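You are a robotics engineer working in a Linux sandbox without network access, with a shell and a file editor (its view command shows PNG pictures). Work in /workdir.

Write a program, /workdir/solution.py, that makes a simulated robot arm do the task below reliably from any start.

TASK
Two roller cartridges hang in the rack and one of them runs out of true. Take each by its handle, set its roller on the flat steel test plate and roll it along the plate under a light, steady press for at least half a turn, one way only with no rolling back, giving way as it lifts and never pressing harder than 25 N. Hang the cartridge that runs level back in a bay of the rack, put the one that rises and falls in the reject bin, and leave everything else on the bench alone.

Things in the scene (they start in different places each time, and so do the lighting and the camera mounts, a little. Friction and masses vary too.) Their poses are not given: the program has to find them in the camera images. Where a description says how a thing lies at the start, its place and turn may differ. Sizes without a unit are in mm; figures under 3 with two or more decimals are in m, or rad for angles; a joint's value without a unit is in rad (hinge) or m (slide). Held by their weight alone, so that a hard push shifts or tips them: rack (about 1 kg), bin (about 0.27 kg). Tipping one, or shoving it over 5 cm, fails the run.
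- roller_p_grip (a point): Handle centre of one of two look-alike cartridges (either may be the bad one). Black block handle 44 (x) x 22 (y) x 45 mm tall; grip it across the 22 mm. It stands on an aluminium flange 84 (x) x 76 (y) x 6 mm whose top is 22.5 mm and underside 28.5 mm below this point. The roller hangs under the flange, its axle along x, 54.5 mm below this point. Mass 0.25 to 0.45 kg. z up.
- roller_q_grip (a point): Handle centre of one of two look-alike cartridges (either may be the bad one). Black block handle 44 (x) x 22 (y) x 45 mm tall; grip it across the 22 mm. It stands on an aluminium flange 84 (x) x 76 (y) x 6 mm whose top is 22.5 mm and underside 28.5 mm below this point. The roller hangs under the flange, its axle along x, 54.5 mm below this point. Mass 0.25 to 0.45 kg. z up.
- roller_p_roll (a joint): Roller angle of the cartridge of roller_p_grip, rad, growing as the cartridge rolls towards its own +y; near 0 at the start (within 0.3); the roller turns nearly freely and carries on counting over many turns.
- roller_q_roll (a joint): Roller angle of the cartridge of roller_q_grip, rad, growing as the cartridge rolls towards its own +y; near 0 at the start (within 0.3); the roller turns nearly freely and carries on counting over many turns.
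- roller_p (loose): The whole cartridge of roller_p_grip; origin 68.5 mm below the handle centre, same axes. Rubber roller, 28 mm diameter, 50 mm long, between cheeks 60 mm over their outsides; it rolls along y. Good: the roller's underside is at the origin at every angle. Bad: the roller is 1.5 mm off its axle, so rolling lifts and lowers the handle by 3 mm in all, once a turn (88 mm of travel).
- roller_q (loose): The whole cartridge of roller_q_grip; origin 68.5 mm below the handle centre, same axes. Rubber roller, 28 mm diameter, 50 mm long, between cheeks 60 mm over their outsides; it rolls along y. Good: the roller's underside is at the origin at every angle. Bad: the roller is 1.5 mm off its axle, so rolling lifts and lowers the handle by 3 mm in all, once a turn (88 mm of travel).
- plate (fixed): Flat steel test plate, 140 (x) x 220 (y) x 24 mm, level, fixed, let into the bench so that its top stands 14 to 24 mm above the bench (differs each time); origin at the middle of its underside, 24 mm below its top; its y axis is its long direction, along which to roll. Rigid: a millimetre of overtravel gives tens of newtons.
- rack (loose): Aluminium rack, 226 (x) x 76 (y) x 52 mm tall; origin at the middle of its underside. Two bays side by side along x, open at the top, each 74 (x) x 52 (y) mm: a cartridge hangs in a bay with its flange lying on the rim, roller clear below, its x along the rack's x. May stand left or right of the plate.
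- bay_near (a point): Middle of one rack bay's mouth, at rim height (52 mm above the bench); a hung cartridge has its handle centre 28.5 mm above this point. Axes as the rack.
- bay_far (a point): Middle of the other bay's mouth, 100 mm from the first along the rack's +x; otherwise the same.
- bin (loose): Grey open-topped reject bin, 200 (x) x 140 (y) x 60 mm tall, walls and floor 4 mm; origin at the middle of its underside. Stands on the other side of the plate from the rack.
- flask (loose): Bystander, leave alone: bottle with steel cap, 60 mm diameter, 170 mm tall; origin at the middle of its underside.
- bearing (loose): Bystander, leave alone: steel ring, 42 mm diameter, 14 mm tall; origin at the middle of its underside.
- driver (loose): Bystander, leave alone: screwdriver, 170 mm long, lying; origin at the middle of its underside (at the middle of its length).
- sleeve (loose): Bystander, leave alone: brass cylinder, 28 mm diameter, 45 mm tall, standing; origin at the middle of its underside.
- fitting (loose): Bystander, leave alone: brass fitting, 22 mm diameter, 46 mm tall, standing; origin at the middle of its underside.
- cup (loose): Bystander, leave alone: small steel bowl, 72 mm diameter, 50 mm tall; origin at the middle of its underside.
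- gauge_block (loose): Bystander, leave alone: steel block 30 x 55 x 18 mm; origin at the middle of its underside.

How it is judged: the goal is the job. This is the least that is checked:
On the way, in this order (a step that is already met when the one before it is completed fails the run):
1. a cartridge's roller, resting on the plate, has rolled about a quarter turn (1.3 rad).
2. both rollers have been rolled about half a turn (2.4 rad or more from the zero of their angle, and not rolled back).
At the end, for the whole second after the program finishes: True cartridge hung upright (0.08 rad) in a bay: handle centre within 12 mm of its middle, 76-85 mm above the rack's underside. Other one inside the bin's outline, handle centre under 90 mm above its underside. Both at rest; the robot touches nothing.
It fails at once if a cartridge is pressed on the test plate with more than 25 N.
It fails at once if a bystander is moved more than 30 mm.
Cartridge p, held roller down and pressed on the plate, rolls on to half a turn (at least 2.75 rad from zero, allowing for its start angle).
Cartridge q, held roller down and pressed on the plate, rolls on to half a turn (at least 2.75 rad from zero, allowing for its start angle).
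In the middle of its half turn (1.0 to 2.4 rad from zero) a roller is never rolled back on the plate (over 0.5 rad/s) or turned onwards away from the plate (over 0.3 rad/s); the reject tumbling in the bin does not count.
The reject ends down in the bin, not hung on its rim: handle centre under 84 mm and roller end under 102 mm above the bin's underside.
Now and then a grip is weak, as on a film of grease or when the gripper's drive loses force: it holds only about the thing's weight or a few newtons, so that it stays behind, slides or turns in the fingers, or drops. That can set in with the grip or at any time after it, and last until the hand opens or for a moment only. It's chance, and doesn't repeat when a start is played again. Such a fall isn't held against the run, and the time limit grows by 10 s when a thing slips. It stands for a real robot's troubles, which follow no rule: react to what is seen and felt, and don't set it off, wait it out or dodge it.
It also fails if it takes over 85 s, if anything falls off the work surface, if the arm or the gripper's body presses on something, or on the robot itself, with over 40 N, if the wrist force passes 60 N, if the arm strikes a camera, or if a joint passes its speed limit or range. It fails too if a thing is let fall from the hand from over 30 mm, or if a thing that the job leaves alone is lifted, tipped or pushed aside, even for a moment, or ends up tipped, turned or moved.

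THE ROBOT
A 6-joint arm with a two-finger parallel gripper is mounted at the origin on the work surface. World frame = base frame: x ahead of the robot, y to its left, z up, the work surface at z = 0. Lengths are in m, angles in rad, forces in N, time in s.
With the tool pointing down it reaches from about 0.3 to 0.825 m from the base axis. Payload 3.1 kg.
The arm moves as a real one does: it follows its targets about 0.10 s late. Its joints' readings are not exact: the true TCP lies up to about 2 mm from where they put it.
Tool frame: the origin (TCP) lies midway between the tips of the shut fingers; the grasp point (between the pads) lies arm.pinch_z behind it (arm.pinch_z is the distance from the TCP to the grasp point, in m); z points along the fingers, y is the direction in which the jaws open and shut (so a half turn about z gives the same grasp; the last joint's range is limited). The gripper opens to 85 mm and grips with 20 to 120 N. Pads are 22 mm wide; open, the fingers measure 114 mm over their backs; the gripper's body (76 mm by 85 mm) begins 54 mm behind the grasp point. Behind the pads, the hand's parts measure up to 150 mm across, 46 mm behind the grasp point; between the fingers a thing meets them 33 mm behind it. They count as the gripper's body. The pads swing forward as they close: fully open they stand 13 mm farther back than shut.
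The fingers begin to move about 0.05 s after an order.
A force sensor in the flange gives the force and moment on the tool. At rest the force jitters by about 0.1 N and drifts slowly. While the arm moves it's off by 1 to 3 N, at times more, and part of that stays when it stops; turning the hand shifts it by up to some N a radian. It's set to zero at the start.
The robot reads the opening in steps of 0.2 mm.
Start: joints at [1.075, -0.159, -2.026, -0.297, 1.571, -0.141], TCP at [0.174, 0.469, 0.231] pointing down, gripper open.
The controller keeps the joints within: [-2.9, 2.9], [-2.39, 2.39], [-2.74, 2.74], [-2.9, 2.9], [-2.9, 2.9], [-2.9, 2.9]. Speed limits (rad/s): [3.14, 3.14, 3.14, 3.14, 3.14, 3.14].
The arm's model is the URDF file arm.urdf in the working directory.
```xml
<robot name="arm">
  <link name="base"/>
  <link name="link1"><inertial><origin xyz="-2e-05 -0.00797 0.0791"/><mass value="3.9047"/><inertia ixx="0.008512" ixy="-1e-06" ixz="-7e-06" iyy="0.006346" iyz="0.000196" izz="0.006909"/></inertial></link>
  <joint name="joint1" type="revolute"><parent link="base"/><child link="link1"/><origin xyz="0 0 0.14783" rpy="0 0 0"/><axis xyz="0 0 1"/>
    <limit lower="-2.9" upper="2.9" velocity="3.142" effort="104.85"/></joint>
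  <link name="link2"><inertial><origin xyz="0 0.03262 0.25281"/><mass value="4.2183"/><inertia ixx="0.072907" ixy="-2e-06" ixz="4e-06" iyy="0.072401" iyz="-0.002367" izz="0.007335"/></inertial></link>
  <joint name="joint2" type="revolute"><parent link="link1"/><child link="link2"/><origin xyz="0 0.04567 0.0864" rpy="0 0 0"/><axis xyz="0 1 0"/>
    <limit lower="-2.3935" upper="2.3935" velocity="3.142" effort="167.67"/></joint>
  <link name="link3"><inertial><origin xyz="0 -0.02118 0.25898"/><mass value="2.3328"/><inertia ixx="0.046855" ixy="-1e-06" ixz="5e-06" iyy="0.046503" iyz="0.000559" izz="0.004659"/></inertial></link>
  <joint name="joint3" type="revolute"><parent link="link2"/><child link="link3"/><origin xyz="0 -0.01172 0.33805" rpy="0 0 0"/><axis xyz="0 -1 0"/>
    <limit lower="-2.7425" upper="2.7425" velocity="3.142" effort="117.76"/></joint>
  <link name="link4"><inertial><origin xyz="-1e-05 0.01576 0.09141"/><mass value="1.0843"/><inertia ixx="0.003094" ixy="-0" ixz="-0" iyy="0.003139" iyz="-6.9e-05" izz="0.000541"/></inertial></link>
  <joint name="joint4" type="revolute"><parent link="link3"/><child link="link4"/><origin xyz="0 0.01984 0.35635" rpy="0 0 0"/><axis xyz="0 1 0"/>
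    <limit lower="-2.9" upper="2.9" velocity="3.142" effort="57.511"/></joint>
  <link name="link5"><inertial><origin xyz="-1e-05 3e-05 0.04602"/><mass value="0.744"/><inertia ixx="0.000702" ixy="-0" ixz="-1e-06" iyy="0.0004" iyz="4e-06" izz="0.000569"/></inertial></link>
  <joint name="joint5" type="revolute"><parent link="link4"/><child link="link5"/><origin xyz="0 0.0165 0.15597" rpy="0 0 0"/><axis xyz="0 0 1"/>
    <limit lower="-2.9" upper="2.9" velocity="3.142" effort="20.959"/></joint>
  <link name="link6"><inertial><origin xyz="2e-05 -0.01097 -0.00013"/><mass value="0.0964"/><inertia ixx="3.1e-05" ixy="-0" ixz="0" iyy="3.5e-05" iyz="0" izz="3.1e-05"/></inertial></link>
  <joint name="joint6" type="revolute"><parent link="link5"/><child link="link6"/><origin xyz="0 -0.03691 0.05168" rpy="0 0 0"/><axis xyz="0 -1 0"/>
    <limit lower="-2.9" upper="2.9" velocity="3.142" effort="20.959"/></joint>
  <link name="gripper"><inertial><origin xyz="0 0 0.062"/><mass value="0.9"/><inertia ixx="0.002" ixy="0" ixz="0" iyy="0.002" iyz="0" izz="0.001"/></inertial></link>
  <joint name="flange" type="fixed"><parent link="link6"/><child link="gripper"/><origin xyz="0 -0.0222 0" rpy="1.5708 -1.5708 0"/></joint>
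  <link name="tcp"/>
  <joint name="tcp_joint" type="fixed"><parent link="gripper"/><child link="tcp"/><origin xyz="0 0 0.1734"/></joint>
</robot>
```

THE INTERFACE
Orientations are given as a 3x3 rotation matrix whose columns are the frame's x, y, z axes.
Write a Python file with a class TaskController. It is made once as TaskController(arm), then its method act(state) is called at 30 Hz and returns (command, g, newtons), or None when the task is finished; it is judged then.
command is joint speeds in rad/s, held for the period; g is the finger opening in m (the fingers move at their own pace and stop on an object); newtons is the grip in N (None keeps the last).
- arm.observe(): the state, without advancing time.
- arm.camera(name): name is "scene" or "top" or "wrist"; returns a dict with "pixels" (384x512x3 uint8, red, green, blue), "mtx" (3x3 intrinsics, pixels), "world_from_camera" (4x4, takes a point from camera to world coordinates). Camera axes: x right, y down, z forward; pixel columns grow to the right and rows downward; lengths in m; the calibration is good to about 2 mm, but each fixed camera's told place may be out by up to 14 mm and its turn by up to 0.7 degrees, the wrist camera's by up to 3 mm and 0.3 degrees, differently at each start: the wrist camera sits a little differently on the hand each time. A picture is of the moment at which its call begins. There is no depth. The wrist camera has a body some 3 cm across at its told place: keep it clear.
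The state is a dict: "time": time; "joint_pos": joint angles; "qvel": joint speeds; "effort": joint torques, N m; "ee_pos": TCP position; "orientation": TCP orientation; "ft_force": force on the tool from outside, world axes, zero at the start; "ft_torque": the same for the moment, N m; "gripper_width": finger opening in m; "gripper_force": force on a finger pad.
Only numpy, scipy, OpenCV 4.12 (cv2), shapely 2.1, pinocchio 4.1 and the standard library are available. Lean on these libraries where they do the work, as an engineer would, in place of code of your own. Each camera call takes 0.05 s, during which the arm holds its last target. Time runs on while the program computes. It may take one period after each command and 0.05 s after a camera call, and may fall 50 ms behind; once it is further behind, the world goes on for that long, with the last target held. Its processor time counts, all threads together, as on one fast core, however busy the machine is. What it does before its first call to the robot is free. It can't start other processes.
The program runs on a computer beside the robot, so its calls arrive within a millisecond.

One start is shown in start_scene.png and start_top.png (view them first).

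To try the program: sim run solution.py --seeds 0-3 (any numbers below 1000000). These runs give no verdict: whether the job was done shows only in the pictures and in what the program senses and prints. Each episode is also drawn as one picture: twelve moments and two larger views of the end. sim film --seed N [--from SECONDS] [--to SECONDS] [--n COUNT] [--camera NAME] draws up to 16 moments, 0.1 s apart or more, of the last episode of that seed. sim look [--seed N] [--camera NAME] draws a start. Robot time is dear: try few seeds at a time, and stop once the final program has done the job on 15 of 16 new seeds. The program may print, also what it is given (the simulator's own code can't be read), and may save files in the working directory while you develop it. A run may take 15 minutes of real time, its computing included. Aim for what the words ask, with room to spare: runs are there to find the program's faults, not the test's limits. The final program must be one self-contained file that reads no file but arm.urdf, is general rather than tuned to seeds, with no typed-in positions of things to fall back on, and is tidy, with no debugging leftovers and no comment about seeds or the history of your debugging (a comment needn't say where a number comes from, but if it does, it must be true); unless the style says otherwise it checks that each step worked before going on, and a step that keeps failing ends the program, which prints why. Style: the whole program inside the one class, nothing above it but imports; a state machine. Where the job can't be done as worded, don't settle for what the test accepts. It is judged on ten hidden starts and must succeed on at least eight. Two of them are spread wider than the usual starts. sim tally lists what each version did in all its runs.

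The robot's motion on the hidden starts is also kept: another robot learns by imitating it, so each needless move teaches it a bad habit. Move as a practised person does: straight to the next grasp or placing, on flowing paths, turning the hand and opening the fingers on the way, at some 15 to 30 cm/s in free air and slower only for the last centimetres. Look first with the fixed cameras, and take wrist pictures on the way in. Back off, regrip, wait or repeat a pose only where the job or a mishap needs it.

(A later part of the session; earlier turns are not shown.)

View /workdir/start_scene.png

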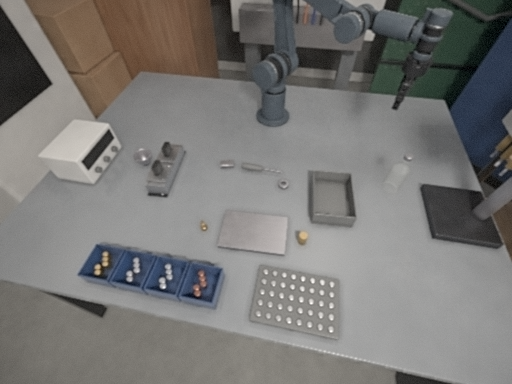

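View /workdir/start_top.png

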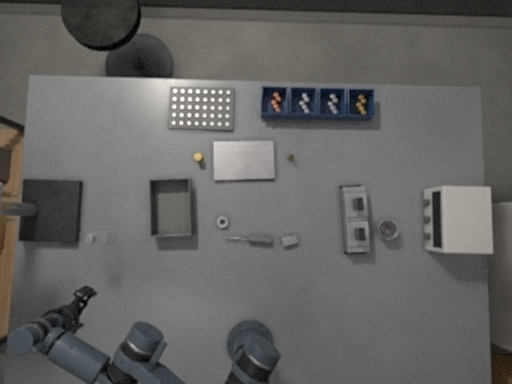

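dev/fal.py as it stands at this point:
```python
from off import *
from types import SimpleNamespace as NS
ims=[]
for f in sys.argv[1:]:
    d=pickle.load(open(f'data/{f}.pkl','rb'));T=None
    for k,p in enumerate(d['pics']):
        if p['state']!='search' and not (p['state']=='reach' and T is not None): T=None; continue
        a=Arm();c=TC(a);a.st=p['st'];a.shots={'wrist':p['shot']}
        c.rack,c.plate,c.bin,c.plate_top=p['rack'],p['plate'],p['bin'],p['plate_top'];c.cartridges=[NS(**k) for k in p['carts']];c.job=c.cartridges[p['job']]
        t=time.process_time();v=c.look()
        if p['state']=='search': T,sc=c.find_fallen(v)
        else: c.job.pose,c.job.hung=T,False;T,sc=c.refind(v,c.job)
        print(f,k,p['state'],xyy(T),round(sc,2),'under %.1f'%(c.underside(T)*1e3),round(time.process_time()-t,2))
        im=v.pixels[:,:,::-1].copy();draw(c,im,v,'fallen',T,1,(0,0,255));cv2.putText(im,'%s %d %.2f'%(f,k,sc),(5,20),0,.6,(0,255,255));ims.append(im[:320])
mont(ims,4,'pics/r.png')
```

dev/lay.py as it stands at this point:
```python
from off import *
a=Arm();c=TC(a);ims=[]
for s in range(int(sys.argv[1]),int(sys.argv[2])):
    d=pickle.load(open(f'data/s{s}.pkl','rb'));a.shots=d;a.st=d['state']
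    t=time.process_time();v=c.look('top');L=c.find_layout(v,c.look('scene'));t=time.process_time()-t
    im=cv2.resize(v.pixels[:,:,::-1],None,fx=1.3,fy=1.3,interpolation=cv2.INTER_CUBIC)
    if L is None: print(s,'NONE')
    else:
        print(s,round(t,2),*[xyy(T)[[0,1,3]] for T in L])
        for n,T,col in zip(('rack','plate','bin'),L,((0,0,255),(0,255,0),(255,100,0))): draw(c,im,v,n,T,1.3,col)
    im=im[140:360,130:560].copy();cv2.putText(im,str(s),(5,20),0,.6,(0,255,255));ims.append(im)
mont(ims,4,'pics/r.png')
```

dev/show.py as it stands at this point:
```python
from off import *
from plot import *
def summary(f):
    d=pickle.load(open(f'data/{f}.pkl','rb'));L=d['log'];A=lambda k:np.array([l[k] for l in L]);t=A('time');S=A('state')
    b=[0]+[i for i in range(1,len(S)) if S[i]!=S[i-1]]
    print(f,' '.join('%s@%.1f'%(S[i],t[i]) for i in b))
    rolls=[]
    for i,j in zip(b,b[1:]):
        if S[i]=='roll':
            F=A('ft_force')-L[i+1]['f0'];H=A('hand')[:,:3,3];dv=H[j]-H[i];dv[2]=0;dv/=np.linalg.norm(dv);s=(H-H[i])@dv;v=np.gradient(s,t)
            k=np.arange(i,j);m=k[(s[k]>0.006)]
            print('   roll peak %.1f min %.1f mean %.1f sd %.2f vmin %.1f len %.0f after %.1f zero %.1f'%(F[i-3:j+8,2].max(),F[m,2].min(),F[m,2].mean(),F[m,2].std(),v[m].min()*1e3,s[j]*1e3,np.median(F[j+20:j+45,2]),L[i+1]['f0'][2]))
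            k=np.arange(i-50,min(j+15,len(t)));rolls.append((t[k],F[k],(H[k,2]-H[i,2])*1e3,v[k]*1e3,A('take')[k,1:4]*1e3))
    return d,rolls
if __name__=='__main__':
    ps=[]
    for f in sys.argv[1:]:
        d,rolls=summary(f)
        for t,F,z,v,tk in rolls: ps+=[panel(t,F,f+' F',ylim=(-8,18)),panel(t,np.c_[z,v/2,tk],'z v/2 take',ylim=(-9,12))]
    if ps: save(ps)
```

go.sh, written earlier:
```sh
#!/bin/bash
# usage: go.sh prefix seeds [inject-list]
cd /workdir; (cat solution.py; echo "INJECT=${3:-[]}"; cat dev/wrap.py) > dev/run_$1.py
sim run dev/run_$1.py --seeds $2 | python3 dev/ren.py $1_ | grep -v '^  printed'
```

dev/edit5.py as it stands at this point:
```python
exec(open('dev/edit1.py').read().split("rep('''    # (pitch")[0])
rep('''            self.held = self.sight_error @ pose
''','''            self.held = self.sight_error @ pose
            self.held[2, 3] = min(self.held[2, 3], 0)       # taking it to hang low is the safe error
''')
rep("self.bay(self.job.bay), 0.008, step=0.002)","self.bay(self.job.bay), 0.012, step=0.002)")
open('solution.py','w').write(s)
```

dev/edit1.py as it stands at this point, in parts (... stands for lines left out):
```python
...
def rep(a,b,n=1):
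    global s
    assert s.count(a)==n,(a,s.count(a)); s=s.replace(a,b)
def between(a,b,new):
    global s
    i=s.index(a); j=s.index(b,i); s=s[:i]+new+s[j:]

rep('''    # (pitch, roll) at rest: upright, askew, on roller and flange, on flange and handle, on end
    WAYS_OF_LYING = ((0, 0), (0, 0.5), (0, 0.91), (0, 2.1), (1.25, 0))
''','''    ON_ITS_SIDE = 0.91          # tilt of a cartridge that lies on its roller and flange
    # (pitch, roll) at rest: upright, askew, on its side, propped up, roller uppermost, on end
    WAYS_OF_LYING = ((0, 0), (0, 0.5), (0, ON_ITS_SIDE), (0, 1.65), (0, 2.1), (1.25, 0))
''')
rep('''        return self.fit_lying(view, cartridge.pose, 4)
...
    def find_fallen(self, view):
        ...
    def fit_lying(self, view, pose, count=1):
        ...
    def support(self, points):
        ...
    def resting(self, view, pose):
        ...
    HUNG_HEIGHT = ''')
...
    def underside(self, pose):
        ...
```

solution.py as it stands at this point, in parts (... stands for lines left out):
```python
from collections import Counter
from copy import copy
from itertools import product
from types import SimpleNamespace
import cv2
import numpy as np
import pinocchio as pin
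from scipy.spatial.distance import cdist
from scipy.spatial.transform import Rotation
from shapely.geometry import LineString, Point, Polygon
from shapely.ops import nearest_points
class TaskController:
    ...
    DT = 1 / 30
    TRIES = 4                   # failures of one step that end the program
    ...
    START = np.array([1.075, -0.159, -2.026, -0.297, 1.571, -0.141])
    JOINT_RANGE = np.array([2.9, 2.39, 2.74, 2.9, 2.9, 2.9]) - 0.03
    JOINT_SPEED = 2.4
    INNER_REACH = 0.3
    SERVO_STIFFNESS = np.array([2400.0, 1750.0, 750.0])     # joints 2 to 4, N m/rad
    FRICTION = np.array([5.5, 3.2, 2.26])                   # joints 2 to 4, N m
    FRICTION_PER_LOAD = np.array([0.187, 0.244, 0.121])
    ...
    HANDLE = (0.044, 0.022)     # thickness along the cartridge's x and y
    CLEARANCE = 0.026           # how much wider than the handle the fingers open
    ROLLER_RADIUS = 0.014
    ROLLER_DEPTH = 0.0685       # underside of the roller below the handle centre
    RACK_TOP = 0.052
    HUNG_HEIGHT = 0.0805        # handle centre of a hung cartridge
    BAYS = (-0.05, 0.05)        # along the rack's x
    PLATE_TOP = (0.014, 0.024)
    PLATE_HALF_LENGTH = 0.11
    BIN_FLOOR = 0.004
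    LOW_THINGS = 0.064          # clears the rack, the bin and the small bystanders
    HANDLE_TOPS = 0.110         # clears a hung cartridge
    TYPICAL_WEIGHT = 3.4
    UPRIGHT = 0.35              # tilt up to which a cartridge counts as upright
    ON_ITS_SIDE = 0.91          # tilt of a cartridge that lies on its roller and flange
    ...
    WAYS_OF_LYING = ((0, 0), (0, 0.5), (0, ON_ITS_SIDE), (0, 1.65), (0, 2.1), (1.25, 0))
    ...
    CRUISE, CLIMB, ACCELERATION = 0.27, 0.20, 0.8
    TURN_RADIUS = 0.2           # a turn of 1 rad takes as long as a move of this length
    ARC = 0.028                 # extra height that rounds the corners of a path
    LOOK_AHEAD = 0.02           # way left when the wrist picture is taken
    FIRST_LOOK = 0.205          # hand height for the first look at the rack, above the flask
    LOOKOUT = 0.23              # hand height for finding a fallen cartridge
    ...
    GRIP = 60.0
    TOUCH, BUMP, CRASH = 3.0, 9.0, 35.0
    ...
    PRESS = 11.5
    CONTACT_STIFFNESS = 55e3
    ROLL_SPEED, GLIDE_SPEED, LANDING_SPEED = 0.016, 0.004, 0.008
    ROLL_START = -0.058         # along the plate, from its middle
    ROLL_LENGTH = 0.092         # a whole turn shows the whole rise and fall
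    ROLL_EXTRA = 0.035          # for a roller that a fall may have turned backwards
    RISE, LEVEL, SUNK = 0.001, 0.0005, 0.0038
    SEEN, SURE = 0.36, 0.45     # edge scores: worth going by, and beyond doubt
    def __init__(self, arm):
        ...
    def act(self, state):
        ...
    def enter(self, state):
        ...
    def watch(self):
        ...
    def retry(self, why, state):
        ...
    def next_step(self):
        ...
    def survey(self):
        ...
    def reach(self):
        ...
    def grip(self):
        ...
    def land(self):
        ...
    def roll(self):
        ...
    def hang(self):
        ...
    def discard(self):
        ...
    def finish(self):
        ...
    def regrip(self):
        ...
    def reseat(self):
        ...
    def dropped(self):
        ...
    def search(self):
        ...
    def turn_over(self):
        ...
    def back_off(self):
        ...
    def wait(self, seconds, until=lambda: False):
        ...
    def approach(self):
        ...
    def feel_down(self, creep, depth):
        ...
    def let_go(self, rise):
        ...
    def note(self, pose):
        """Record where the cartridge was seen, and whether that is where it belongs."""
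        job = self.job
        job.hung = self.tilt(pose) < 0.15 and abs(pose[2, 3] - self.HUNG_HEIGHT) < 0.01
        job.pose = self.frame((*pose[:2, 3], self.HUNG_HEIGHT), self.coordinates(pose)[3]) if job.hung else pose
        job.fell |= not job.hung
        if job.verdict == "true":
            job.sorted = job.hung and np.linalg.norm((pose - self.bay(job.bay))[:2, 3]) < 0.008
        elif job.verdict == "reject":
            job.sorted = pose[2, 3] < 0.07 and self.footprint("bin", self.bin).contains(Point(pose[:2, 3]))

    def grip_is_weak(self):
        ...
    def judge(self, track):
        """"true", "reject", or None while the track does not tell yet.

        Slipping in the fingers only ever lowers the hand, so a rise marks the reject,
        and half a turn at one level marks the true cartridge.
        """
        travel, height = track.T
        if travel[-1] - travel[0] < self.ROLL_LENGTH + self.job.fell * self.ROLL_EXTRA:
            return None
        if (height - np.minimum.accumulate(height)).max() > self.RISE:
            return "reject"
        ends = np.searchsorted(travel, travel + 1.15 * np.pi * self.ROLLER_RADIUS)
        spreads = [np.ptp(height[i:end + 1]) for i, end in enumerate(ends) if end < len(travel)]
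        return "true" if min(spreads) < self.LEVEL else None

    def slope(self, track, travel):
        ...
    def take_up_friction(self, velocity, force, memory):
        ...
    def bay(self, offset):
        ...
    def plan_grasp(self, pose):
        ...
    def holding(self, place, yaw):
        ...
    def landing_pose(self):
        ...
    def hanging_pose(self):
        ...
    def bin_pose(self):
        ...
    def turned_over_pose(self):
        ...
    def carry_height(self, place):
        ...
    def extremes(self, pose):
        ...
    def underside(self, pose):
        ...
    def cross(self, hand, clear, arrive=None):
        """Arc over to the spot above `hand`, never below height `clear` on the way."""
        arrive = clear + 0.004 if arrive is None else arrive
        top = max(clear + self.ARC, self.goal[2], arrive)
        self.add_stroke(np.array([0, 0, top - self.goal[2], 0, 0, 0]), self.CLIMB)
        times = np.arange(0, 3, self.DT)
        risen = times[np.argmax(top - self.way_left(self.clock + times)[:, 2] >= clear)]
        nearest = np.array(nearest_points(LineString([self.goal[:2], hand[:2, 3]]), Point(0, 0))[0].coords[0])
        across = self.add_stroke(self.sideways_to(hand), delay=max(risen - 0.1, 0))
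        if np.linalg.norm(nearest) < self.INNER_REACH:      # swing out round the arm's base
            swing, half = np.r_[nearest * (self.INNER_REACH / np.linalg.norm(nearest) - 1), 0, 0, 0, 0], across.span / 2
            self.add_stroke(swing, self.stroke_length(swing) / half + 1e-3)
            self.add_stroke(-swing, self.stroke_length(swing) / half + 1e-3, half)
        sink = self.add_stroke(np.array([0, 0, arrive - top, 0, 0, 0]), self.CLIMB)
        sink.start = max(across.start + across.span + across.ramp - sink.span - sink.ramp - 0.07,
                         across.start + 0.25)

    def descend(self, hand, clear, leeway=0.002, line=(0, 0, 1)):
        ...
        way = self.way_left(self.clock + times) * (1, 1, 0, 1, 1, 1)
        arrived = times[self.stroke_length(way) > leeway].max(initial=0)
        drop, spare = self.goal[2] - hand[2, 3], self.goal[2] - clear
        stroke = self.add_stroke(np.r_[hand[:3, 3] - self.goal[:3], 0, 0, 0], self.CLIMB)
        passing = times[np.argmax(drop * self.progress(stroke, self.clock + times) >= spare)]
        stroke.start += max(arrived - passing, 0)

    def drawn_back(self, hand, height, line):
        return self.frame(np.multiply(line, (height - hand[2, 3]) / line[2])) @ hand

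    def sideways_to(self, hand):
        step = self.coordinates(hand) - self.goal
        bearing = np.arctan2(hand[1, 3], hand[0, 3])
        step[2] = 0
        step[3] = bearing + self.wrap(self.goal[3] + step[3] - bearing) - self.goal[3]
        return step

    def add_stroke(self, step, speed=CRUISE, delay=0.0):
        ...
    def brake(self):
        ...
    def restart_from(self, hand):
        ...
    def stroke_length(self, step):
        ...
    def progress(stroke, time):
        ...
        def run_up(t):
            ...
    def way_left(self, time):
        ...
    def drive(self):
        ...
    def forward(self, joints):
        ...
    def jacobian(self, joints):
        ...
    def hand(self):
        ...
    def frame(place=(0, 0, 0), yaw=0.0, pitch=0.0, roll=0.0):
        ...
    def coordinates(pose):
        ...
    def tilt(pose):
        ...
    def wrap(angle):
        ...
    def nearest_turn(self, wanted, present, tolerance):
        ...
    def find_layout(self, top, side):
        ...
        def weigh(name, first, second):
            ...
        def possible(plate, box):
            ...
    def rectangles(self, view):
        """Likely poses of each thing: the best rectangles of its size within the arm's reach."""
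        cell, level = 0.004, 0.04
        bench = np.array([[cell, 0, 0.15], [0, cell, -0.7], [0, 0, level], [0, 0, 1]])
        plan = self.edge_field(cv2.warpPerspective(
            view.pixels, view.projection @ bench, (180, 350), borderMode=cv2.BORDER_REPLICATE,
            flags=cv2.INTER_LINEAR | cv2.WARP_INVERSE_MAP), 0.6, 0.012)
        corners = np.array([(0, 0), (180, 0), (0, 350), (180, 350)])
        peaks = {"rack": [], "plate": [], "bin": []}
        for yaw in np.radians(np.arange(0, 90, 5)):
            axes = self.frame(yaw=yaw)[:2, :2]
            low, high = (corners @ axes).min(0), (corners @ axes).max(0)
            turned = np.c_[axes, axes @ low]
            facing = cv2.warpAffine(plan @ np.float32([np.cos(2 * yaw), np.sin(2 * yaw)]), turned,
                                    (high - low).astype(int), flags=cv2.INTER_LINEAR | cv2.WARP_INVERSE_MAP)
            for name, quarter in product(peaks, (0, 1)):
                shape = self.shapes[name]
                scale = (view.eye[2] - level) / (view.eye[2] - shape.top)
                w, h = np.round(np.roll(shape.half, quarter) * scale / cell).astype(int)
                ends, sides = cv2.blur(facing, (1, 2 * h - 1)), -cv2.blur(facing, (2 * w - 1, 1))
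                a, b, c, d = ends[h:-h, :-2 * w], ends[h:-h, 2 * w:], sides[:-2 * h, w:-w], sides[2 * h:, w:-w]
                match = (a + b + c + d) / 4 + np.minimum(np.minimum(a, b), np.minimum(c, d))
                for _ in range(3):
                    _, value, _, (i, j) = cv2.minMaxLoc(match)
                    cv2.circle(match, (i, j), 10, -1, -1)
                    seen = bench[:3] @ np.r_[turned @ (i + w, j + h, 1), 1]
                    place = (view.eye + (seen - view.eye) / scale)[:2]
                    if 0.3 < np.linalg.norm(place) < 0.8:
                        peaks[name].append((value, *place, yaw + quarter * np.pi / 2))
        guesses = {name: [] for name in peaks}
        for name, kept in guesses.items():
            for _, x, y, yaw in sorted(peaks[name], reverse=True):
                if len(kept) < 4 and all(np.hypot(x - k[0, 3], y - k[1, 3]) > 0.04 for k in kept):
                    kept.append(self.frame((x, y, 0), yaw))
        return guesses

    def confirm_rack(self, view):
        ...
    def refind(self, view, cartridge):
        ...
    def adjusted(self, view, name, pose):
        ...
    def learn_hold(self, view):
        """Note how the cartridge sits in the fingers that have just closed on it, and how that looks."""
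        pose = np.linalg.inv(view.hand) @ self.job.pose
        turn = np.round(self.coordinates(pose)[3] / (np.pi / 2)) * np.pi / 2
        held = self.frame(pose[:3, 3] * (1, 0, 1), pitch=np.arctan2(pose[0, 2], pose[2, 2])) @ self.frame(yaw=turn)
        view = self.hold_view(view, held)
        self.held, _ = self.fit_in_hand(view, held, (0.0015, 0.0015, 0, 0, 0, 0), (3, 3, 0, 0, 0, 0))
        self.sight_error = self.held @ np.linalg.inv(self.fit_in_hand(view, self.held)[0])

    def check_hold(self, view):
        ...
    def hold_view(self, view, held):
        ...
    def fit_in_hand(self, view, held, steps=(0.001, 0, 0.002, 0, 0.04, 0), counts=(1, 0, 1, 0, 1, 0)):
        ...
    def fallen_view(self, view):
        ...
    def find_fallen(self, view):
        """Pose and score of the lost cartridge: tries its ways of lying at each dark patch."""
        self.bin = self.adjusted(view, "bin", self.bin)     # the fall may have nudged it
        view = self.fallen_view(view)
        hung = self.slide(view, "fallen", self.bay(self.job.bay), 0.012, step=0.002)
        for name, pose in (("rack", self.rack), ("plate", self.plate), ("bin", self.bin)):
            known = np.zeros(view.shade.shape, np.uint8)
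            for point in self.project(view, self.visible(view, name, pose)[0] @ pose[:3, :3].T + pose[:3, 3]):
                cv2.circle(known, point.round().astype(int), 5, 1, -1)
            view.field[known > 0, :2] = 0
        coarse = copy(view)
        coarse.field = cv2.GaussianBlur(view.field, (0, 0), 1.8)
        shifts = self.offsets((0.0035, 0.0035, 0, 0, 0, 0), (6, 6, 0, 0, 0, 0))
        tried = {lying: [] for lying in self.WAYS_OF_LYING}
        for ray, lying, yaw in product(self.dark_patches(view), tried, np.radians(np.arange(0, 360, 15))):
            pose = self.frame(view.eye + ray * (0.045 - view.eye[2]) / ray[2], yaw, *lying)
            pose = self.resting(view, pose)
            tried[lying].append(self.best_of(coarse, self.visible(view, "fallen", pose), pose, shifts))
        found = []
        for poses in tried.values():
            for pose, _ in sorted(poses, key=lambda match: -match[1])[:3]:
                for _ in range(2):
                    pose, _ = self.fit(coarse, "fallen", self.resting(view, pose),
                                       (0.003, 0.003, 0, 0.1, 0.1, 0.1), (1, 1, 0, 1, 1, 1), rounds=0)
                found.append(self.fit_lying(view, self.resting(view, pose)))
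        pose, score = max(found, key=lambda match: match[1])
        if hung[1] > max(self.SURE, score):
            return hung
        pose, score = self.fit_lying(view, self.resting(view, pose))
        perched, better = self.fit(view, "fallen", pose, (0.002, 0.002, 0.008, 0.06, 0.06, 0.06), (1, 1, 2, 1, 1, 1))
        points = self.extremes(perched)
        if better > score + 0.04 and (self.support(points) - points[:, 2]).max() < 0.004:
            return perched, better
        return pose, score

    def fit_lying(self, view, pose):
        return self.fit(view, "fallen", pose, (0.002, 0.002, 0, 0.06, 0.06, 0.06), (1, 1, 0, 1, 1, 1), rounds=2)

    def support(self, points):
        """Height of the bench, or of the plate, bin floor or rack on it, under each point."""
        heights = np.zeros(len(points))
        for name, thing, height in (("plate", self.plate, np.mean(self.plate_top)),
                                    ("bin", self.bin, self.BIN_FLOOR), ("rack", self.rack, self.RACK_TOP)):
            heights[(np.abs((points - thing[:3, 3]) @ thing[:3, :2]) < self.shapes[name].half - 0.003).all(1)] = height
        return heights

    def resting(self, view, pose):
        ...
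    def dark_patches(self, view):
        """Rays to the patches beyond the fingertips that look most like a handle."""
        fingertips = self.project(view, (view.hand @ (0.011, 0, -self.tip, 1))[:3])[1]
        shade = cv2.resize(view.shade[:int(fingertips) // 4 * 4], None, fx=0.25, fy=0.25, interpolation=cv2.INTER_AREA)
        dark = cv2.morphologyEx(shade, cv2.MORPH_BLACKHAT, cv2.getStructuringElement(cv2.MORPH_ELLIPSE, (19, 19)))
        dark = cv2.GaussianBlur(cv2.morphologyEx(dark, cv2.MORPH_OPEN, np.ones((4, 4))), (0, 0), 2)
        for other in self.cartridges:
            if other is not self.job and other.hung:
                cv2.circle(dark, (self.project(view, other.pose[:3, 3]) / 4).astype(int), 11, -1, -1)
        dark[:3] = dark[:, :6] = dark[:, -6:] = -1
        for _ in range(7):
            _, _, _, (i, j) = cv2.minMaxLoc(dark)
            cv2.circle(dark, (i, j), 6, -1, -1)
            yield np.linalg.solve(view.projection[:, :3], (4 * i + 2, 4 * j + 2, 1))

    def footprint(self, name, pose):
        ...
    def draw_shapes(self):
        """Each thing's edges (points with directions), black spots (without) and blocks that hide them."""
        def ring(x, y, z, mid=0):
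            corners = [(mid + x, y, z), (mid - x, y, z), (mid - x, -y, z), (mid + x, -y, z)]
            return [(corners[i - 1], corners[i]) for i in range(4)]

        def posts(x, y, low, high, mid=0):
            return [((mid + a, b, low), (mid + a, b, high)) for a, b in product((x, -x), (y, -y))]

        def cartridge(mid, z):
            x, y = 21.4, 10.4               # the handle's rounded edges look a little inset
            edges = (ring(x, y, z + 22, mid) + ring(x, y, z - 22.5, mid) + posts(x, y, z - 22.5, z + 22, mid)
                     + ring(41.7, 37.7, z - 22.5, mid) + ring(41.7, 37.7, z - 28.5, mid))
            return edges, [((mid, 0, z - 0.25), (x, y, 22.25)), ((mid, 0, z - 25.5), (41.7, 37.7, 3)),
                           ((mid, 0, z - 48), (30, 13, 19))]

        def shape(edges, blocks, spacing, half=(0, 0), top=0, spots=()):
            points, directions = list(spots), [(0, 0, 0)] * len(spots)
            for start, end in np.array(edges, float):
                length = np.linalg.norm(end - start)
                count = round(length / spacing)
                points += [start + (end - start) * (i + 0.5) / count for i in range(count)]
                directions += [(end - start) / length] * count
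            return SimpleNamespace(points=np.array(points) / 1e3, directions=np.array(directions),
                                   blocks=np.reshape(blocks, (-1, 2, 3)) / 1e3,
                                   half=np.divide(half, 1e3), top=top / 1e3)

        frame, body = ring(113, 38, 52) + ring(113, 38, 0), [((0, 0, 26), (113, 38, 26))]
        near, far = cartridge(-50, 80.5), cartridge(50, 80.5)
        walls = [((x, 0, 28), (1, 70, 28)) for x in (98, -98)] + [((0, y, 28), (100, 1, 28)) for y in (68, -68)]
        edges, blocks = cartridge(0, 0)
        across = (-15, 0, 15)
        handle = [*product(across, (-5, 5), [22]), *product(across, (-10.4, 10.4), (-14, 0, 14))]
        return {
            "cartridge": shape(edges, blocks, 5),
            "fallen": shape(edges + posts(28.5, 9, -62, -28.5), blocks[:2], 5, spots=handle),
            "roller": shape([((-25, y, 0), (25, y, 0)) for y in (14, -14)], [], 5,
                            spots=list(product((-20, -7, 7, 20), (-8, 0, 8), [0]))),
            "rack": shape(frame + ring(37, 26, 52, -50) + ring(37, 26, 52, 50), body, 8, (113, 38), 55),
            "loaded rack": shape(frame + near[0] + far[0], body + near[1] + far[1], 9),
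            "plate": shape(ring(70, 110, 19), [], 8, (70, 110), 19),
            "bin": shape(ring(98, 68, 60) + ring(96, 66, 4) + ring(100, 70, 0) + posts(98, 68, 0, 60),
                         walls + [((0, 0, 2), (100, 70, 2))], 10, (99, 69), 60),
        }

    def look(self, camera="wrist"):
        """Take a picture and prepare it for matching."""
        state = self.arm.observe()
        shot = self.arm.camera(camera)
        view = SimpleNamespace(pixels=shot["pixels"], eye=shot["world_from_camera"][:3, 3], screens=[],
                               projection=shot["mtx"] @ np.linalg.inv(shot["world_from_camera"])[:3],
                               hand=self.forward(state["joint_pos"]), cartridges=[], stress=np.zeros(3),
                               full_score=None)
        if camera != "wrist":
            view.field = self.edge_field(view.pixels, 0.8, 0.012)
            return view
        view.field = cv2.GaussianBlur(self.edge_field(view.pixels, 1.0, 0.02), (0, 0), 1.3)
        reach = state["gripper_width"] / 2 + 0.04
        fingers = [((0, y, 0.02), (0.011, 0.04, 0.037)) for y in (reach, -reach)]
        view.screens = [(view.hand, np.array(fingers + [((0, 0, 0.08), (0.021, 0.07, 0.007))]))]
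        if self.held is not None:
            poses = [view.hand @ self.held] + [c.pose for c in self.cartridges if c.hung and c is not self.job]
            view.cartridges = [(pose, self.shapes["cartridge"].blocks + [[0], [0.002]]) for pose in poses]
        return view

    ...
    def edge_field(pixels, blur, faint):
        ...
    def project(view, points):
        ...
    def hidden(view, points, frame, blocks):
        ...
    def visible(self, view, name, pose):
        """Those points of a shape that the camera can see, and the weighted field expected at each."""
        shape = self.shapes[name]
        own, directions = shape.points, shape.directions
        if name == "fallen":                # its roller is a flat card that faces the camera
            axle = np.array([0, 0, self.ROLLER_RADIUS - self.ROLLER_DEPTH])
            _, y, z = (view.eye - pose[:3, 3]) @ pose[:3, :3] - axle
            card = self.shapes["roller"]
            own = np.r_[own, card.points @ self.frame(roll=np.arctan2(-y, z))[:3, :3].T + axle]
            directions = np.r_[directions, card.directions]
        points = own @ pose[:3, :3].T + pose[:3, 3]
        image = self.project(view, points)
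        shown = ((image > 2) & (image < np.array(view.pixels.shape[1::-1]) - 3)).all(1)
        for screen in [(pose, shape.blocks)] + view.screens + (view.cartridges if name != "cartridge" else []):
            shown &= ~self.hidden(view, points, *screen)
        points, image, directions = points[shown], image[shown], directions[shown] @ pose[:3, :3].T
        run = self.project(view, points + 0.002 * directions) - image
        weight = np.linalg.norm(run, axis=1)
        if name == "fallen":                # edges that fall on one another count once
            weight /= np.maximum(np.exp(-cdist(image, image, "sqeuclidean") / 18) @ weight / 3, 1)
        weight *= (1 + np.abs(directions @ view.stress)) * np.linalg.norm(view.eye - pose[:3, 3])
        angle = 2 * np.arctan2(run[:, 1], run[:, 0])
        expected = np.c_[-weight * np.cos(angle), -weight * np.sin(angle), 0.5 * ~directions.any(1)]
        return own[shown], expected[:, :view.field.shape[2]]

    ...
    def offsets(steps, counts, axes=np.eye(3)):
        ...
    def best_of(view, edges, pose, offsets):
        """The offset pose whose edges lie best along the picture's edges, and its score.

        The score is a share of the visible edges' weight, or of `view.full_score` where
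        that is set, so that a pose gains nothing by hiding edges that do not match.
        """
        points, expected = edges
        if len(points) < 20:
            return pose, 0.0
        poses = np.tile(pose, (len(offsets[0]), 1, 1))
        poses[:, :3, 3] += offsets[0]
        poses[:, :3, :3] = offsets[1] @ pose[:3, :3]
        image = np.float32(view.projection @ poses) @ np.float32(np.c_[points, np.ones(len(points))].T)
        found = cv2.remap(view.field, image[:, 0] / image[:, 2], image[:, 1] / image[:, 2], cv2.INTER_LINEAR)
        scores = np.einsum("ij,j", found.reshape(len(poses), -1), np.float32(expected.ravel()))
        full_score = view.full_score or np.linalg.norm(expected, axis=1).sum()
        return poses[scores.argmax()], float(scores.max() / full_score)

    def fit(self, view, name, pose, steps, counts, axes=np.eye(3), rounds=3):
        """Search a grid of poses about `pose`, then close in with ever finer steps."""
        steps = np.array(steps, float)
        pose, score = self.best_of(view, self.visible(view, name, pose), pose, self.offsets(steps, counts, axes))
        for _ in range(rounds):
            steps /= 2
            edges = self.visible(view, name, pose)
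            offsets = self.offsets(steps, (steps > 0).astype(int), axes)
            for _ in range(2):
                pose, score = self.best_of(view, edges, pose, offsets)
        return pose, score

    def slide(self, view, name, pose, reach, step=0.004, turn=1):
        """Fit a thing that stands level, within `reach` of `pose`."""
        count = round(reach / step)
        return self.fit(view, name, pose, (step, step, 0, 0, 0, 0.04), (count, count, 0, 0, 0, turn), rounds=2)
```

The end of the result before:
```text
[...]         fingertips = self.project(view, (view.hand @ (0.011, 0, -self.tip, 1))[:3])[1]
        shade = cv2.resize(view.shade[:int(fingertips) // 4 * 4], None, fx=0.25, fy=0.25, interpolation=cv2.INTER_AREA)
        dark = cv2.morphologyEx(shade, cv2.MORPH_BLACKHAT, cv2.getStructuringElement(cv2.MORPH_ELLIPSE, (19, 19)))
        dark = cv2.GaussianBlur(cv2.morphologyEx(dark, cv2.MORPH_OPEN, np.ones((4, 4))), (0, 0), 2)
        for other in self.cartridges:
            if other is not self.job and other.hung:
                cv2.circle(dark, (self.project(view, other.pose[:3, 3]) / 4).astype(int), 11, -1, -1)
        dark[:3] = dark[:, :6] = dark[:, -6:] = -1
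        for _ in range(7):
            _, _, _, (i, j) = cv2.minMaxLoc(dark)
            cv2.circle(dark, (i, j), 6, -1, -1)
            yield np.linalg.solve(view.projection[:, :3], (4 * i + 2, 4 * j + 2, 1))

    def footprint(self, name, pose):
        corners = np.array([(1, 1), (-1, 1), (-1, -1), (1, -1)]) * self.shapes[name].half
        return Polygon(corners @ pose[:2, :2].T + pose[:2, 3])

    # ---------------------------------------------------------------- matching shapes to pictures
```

```bash
cd /workdir && cat > dev/edit6.py <<'E'
exec(open('dev/edit1.py').read().split("rep('''    # (pitch")[0])
rep('''        job.pose = self.frame((*pose[:2, 3], self.HUNG_HEIGHT), self.coordinates(pose)[3]) if job.hung else pose
''','''        level = self.frame((*pose[:2, 3], self.HUNG_HEIGHT), self.coordinates(pose)[3])
        job.pose = level if job.hung else pose
''')
rep('''        nearest = np.array(nearest_points(LineString([self.goal[:2], hand[:2, 3]]), Point(0, 0))[0].coords[0])
''','''        path = LineString([self.goal[:2], hand[:2, 3]])
        nearest = np.array(nearest_points(path, Point(0, 0))[0].coords[0])
''')
rep('''            swing, half = np.r_[nearest * (self.INNER_REACH / np.linalg.norm(nearest) - 1), 0, 0, 0, 0], across.span / 2
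            self.add_stroke(swing, self.stroke_length(swing) / half + 1e-3)
            self.add_stroke(-swing, self.stroke_length(swing) / half + 1e-3, half)
''','''            swing = np.r_[nearest * (self.INNER_REACH / np.linalg.norm(nearest) - 1), 0, 0, 0, 0]
            speed = 2 * self.stroke_length(swing) / across.span + 1e-3
            self.add_stroke(swing, speed)
            self.add_stroke(-swing, speed, across.span / 2)
''')
rep('''                a, b, c, d = ends[h:-h, :-2 * w], ends[h:-h, 2 * w:], sides[:-2 * h, w:-w], sides[2 * h:, w:-w]
''','''                a, b = ends[h:-h, :-2 * w], ends[h:-h, 2 * w:]
                c, d = sides[:-2 * h, w:-w], sides[2 * h:, w:-w]
''')
rep('''        held = self.frame(pose[:3, 3] * (1, 0, 1), pitch=np.arctan2(pose[0, 2], pose[2, 2])) @ self.frame(yaw=turn)
''','''        pitch = np.arctan2(pose[0, 2], pose[2, 2])
        held = self.frame(pose[:3, 3] * (1, 0, 1), pitch=pitch) @ self.frame(yaw=turn)
''')
rep('''        for name, pose in (("rack", self.rack), ("plate", self.plate), ("bin", self.bin)):
            known = np.zeros(view.shade.shape, np.uint8)
            for point in self.project(view, self.visible(view, name, pose)[0] @ pose[:3, :3].T + pose[:3, 3]):
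                cv2.circle(known, point.round().astype(int), 5, 1, -1)
            view.field[known > 0, :2] = 0
''','''        known = np.zeros(view.shade.shape, np.uint8)        # edges that belong to other things
        for name, pose in (("rack", self.rack), ("plate", self.plate), ("bin", self.bin)):
            points = self.visible(view, name, pose)[0] @ pose[:3, :3].T + pose[:3, 3]
            for pixel in self.project(view, points).round().astype(int):
                cv2.circle(known, pixel, 5, 1, -1)
        view.field[known > 0, :2] = 0
''')
rep('''        perched, better = self.fit(view, "fallen", pose, (0.002, 0.002, 0.008, 0.06, 0.06, 0.06), (1, 1, 2, 1, 1, 1))
''','''        perched, better = self.fit(view, "fallen", pose,    # it may lie on something unknown
                                   (0.002, 0.002, 0.008, 0.06, 0.06, 0.06), (1, 1, 2, 1, 1, 1))
''')
rep('''        return self.fit(view, "fallen", pose, (0.002, 0.002, 0, 0.06, 0.06, 0.06), (1, 1, 0, 1, 1, 1), rounds=2)
''','''        steps, counts = (0.002, 0.002, 0, 0.06, 0.06, 0.06), (1, 1, 0, 1, 1, 1)
        return self.fit(view, "fallen", pose, steps, counts, rounds=2)
''')
rep('''            heights[(np.abs((points - thing[:3, 3]) @ thing[:3, :2]) < self.shapes[name].half - 0.003).all(1)] = height
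''','''            off_centre = np.abs((points - thing[:3, 3]) @ thing[:3, :2])
            heights[(off_centre < self.shapes[name].half - 0.003).all(1)] = height
''')
rep('''        shade = cv2.resize(view.shade[:int(fingertips) // 4 * 4], None, fx=0.25, fy=0.25, interpolation=cv2.INTER_AREA)
        dark = cv2.morphologyEx(shade, cv2.MORPH_BLACKHAT, cv2.getStructuringElement(cv2.MORPH_ELLIPSE, (19, 19)))
''','''        shade = view.shade[:int(fingertips) // 4 * 4]
        shade = cv2.resize(shade, None, fx=0.25, fy=0.25, interpolation=cv2.INTER_AREA)
        disc = cv2.getStructuringElement(cv2.MORPH_ELLIPSE, (19, 19))
        dark = cv2.morphologyEx(shade, cv2.MORPH_BLACKHAT, disc)
''')
rep('''            edges = (ring(x, y, z + 22, mid) + ring(x, y, z - 22.5, mid) + posts(x, y, z - 22.5, z + 22, mid)
                     + ring(41.7, 37.7, z - 22.5, mid) + ring(41.7, 37.7, z - 28.5, mid))
''','''            edges = ring(x, y, z + 22, mid) + ring(x, y, z - 22.5, mid) + posts(x, y, z - 22.5, z + 22, mid)
            edges += ring(41.7, 37.7, z - 22.5, mid) + ring(41.7, 37.7, z - 28.5, mid)
''')
rep('''        walls = [((x, 0, 28), (1, 70, 28)) for x in (98, -98)] + [((0, y, 28), (100, 1, 28)) for y in (68, -68)]
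''','''        walls = [((x, 0, 28), (1, 70, 28)) for x in (98, -98)]
        walls += [((0, y, 28), (100, 1, 28)) for y in (68, -68)]
''')
rep('''            poses = [view.hand @ self.held] + [c.pose for c in self.cartridges if c.hung and c is not self.job]
            view.cartridges = [(pose, self.shapes["cartridge"].blocks + [[0], [0.002]]) for pose in poses]
''','''            others = [c.pose for c in self.cartridges if c.hung and c is not self.job]
            blocks = self.shapes["cartridge"].blocks + [[0], [0.002]]
            view.cartridges = [(pose, blocks) for pose in [view.hand @ self.held] + others]
''')
rep('''        for screen in [(pose, shape.blocks)] + view.screens + (view.cartridges if name != "cartridge" else []):
''','''        screens = view.screens + (view.cartridges if name != "cartridge" else [])
        for screen in [(pose, shape.blocks)] + screens:
''')
rep('''        found = cv2.remap(view.field, image[:, 0] / image[:, 2], image[:, 1] / image[:, 2], cv2.INTER_LINEAR)
''','''        columns, rows = image[:, 0] / image[:, 2], image[:, 1] / image[:, 2]
        found = cv2.remap(view.field, columns, rows, cv2.INTER_LINEAR)
''')
rep('''        pose, score = self.best_of(view, self.visible(view, name, pose), pose, self.offsets(steps, counts, axes))
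''','''        edges = self.visible(view, name, pose)
        pose, score = self.best_of(view, edges, pose, self.offsets(steps, counts, axes))
''')
rep('''        return self.fit(view, name, pose, (step, step, 0, 0, 0, 0.04), (count, count, 0, 0, 0, turn), rounds=2)
''','''        steps, counts = (step, step, 0, 0, 0, 0.04), (count, count, 0, 0, 0, turn)
        return self.fit(view, name, pose, steps, counts, rounds=2)
''')
rep('''    def drawn_back(self, hand, height, line):
''','''    def drawn_back(self, hand, height, line):
        """`hand`, moved along `line` to `height`."""
''')
rep('''    def sideways_to(self, hand):
''','''    def sideways_to(self, hand):
        """The level step to `hand`, turning the way that keeps the last joint in range."""
''')
rep('''        """"true", "reject", or None while the track does not tell yet.''','''        """The verdict, "true" or "reject", or None while the track does not tell yet.''')
open('solution.py','w').write(s)
E
python3 dev/edit6.py; awk 'length>108{print FILENAME": "FNR": "length}' solution.py; python3 dev/fal.py f_4 i_18 j_19 j_20 | head -20; python3 dev/lay.py 0 4; sim run solution.py --seeds 100-103
```

```text
f_4 5 search [ 569.5   -9.8   69.  -166.7   -0.9   48.4] 0.79 under 18.5 1.44
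f_4 6 reach [ 570.5  -10.8   69.  -167.2    0.6   49.6] 0.51 under 19.5 0.02
f_4 18 search [509.9 231.5  49.6 171.6   3.5  52.4] 0.64 under 0.0 1.44
f_4 19 reach [509.9 231.   49.6 172.8   1.   52.8] 0.56 under 1.7 0.03
i_18 7 search [455.8  30.5  31.4   8.4  -1.  103.6] 0.89 under -0.7 1.44
i_18 8 reach [457.8  33.5  31.4   7.2  -0.  102.9] 0.74 under -0.4 0.02
i_18 10 search [504.5 -49.8  63.5   7.4  -0.2  53.9] 0.71 under 16.1 1.24
i_18 11 reach [506.  -48.8  63.5   6.5   1.2  49.7] 0.64 under 13.8 0.02
i_18 18 search [ 556.3 -225.2   48.5 -176.9   -0.8   51.2] 0.52 under 0.0 1.32
i_18 19 search [ 556.8 -224.3   51.4 -176.6   -0.9   48.1] 0.49 under 0.6 1.31
i_18 20 search [ 556.8 -224.9   49.7 -176.    -0.7   49.5] 0.49 under 0.0 1.26
i_18 21 search [ 558.7 -239.3   52.5 -176.6   -0.8   51.2] 0.42 under 4.0 1.25
j_19 8 search [ 623.3 -267.    51.9  -15.9   -1.    55.1] 0.73 under 4.0 1.27
j_19 9 reach [ 623.3 -267.    51.9  -15.9   -1.    55.1] 0.0 under 4.0 0.02
j_20 9 search [547.  151.1  80.5  10.6  -0.    0. ] 0.53 under 12.0 1.33
j_20 10 reach [547.  150.1  80.5  10.6   0.8   0.2] 0.39 under 11.6 0.02
0 0.27 [ 459.9 -183.2    3.3] [506.7  78.5 -18.9] [520.6 414.3 -10.2]
1 0.26 [ 462.3 -215.1   -1.7] [651.6 -40.1  -1.1] [588.8 217.5   0. ]
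2 0.29 [ 429.2 -226.    -7.9] [534.  -13.6  -2.3] [548.2 226.5  -7.3]
3 0.28 [ 551.  -319.2   -6.1] [571.7 -80.2  13.3] [454.1 282.4   0. ]
seed 100: ran (34.99 s, 0.17 s of it while the program computed)
  peaks (forces smoothed over 0.04 s; joint_speed as a share of its limit): {'wrist_N': 11.45, 'joint_speed': 0.27}
  printed:
    13.2 s: reject, height range 3.1 mm
    30.2 s: true, height range 0.6 mm
    Done.
seed 101: ran (32.17 s, 0.26 s of it while the program computed)
  peaks (forces smoothed over 0.04 s; joint_speed as a share of its limit): {'wrist_N': 11.41, 'joint_speed': 0.29}
  printed:
    13.6 s: true, height range 0.1 mm
    27.0 s: reject, height range 3.1 mm
    Done.
seed 102: ran (34.47 s, 0.32 s of it while the program computed)
  peaks (forces smoothed over 0.04 s; joint_speed as a share of its limit): {'wrist_N': 10.6, 'joint_speed': 0.25}
  printed:
    14.2 s: reject, height range 3.0 mm
    29.6 s: true, height range 0.2 mm
    Done.
seed 103: ran (33.86 s, 0.17 s of it while the program computed)
  peaks (forces smoothed over 0.04 s; joint_speed as a share of its limit): {'wrist_N': 11.43, 'joint_speed': 0.25}
  printed:
    13.8 s: reject, height range 3.0 mm
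    29.2 s: true, height range 0.2 mm
    Done.
seed 100 drawn, picture: /workdir/pics/film_52_100.png
seed 101 drawn, picture: /workdir/pics/film_52_101.png
seed 102 drawn, picture: /workdir/pics/film_52_102.png
seed 103 drawn, picture: /workdir/pics/film_52_103.png
4 run
```

View /workdir/pics/film_52_100.png

```bash
cd /workdir && sim film --seed 100 --from 20 --to 31 --n 16 --camera wrist
```

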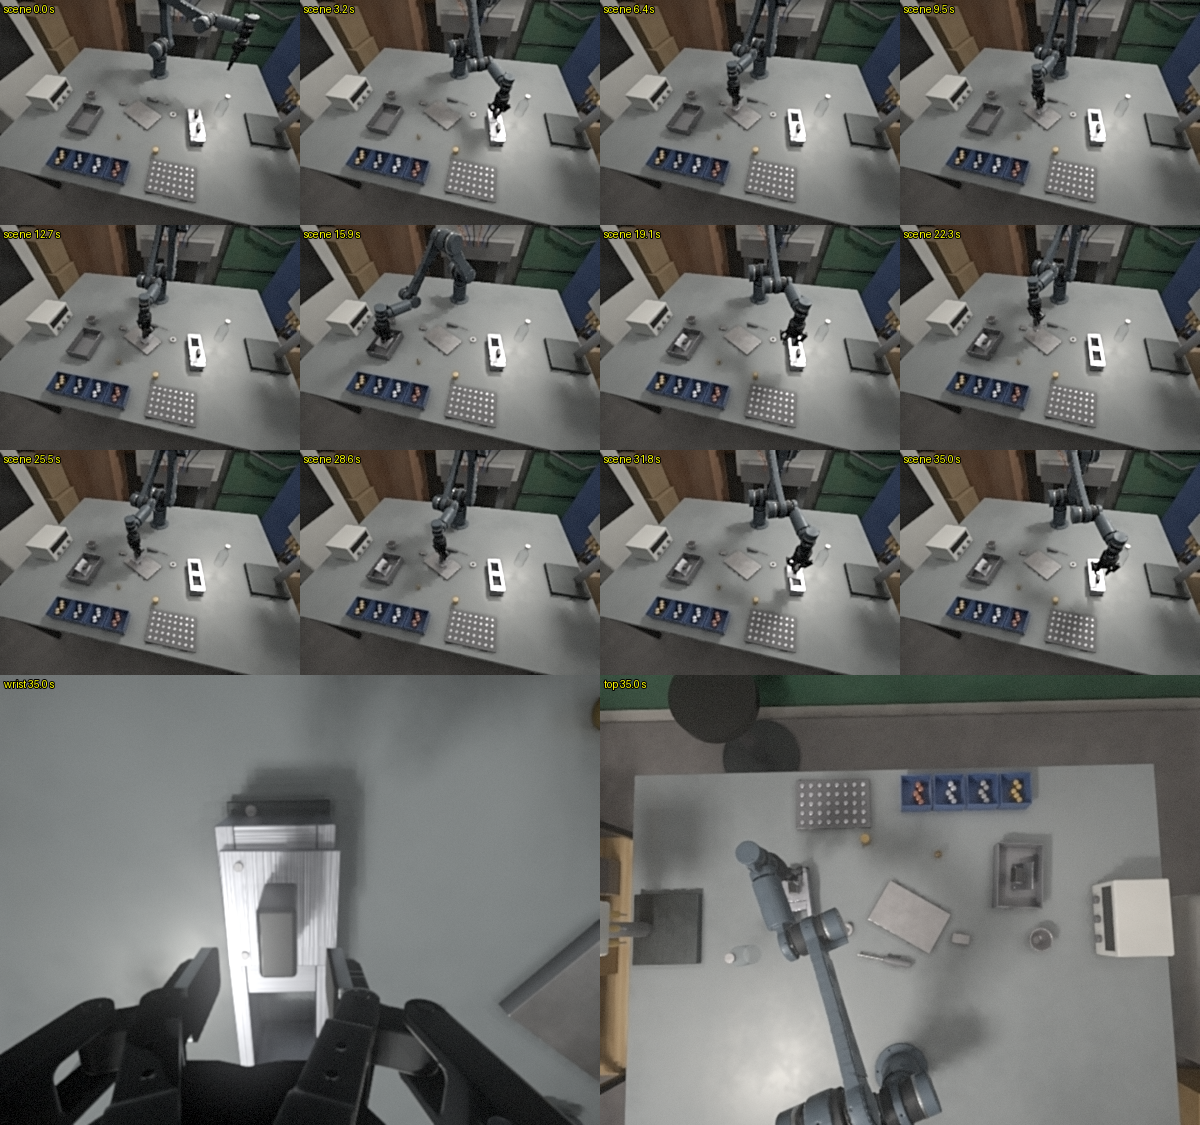

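```text
picture: /workdir/pics/part_3_100.png
```

View /workdir/pics/part_3_100.png

```bash
cd /workdir && dev/go.sh k 100; python3 dev/show.py k_100
```

View /workdir/pics/p.png

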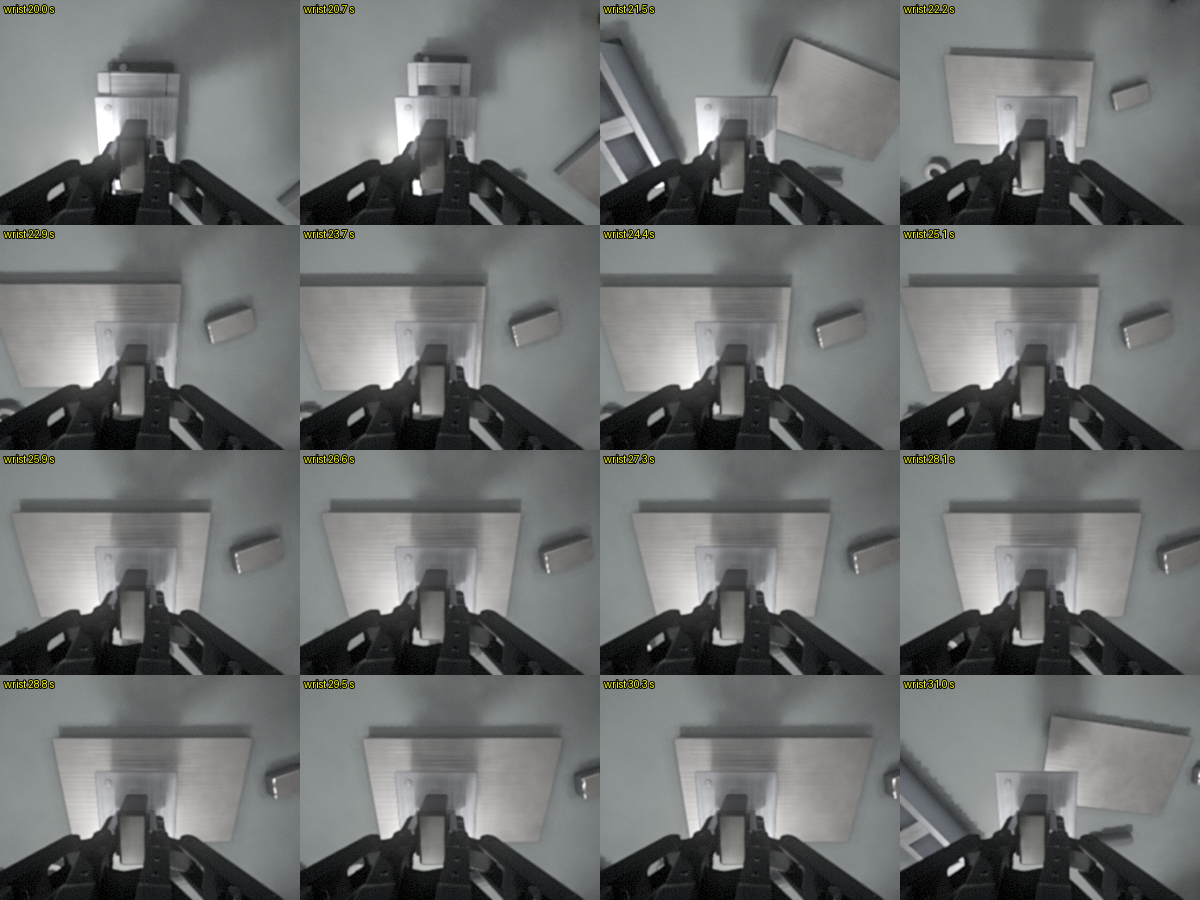

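```text
seed 100: ran (34.57 s, 0.25 s of it while the program computed)
  peaks (forces smoothed over 0.04 s; joint_speed as a share of its limit): {'wrist_N': 11.35, 'joint_speed': 0.27}
    13.3 s: reject, height range 3.1 mm
    29.8 s: true, height range 0.6 mm
    Done.
seed 100 drawn, picture: /workdir/pics/film_53_100.png
1 run
k_100 survey@0.0 reach@0.4 grip@2.7 land@3.1 roll@7.0 discard@13.3 reach@16.8 grip@19.9 land@20.3 roll@23.5 hang@29.8 finish@32.8 end@33.3
   roll peak 13.6 min 9.2 mean 11.2 sd 0.79 vmin 10.9 len 93 after -0.6 zero -3.0
   roll peak 12.1 min 9.6 mean 10.9 sd 0.59 vmin 11.3 len 93 after -0.3 zero -2.1
```

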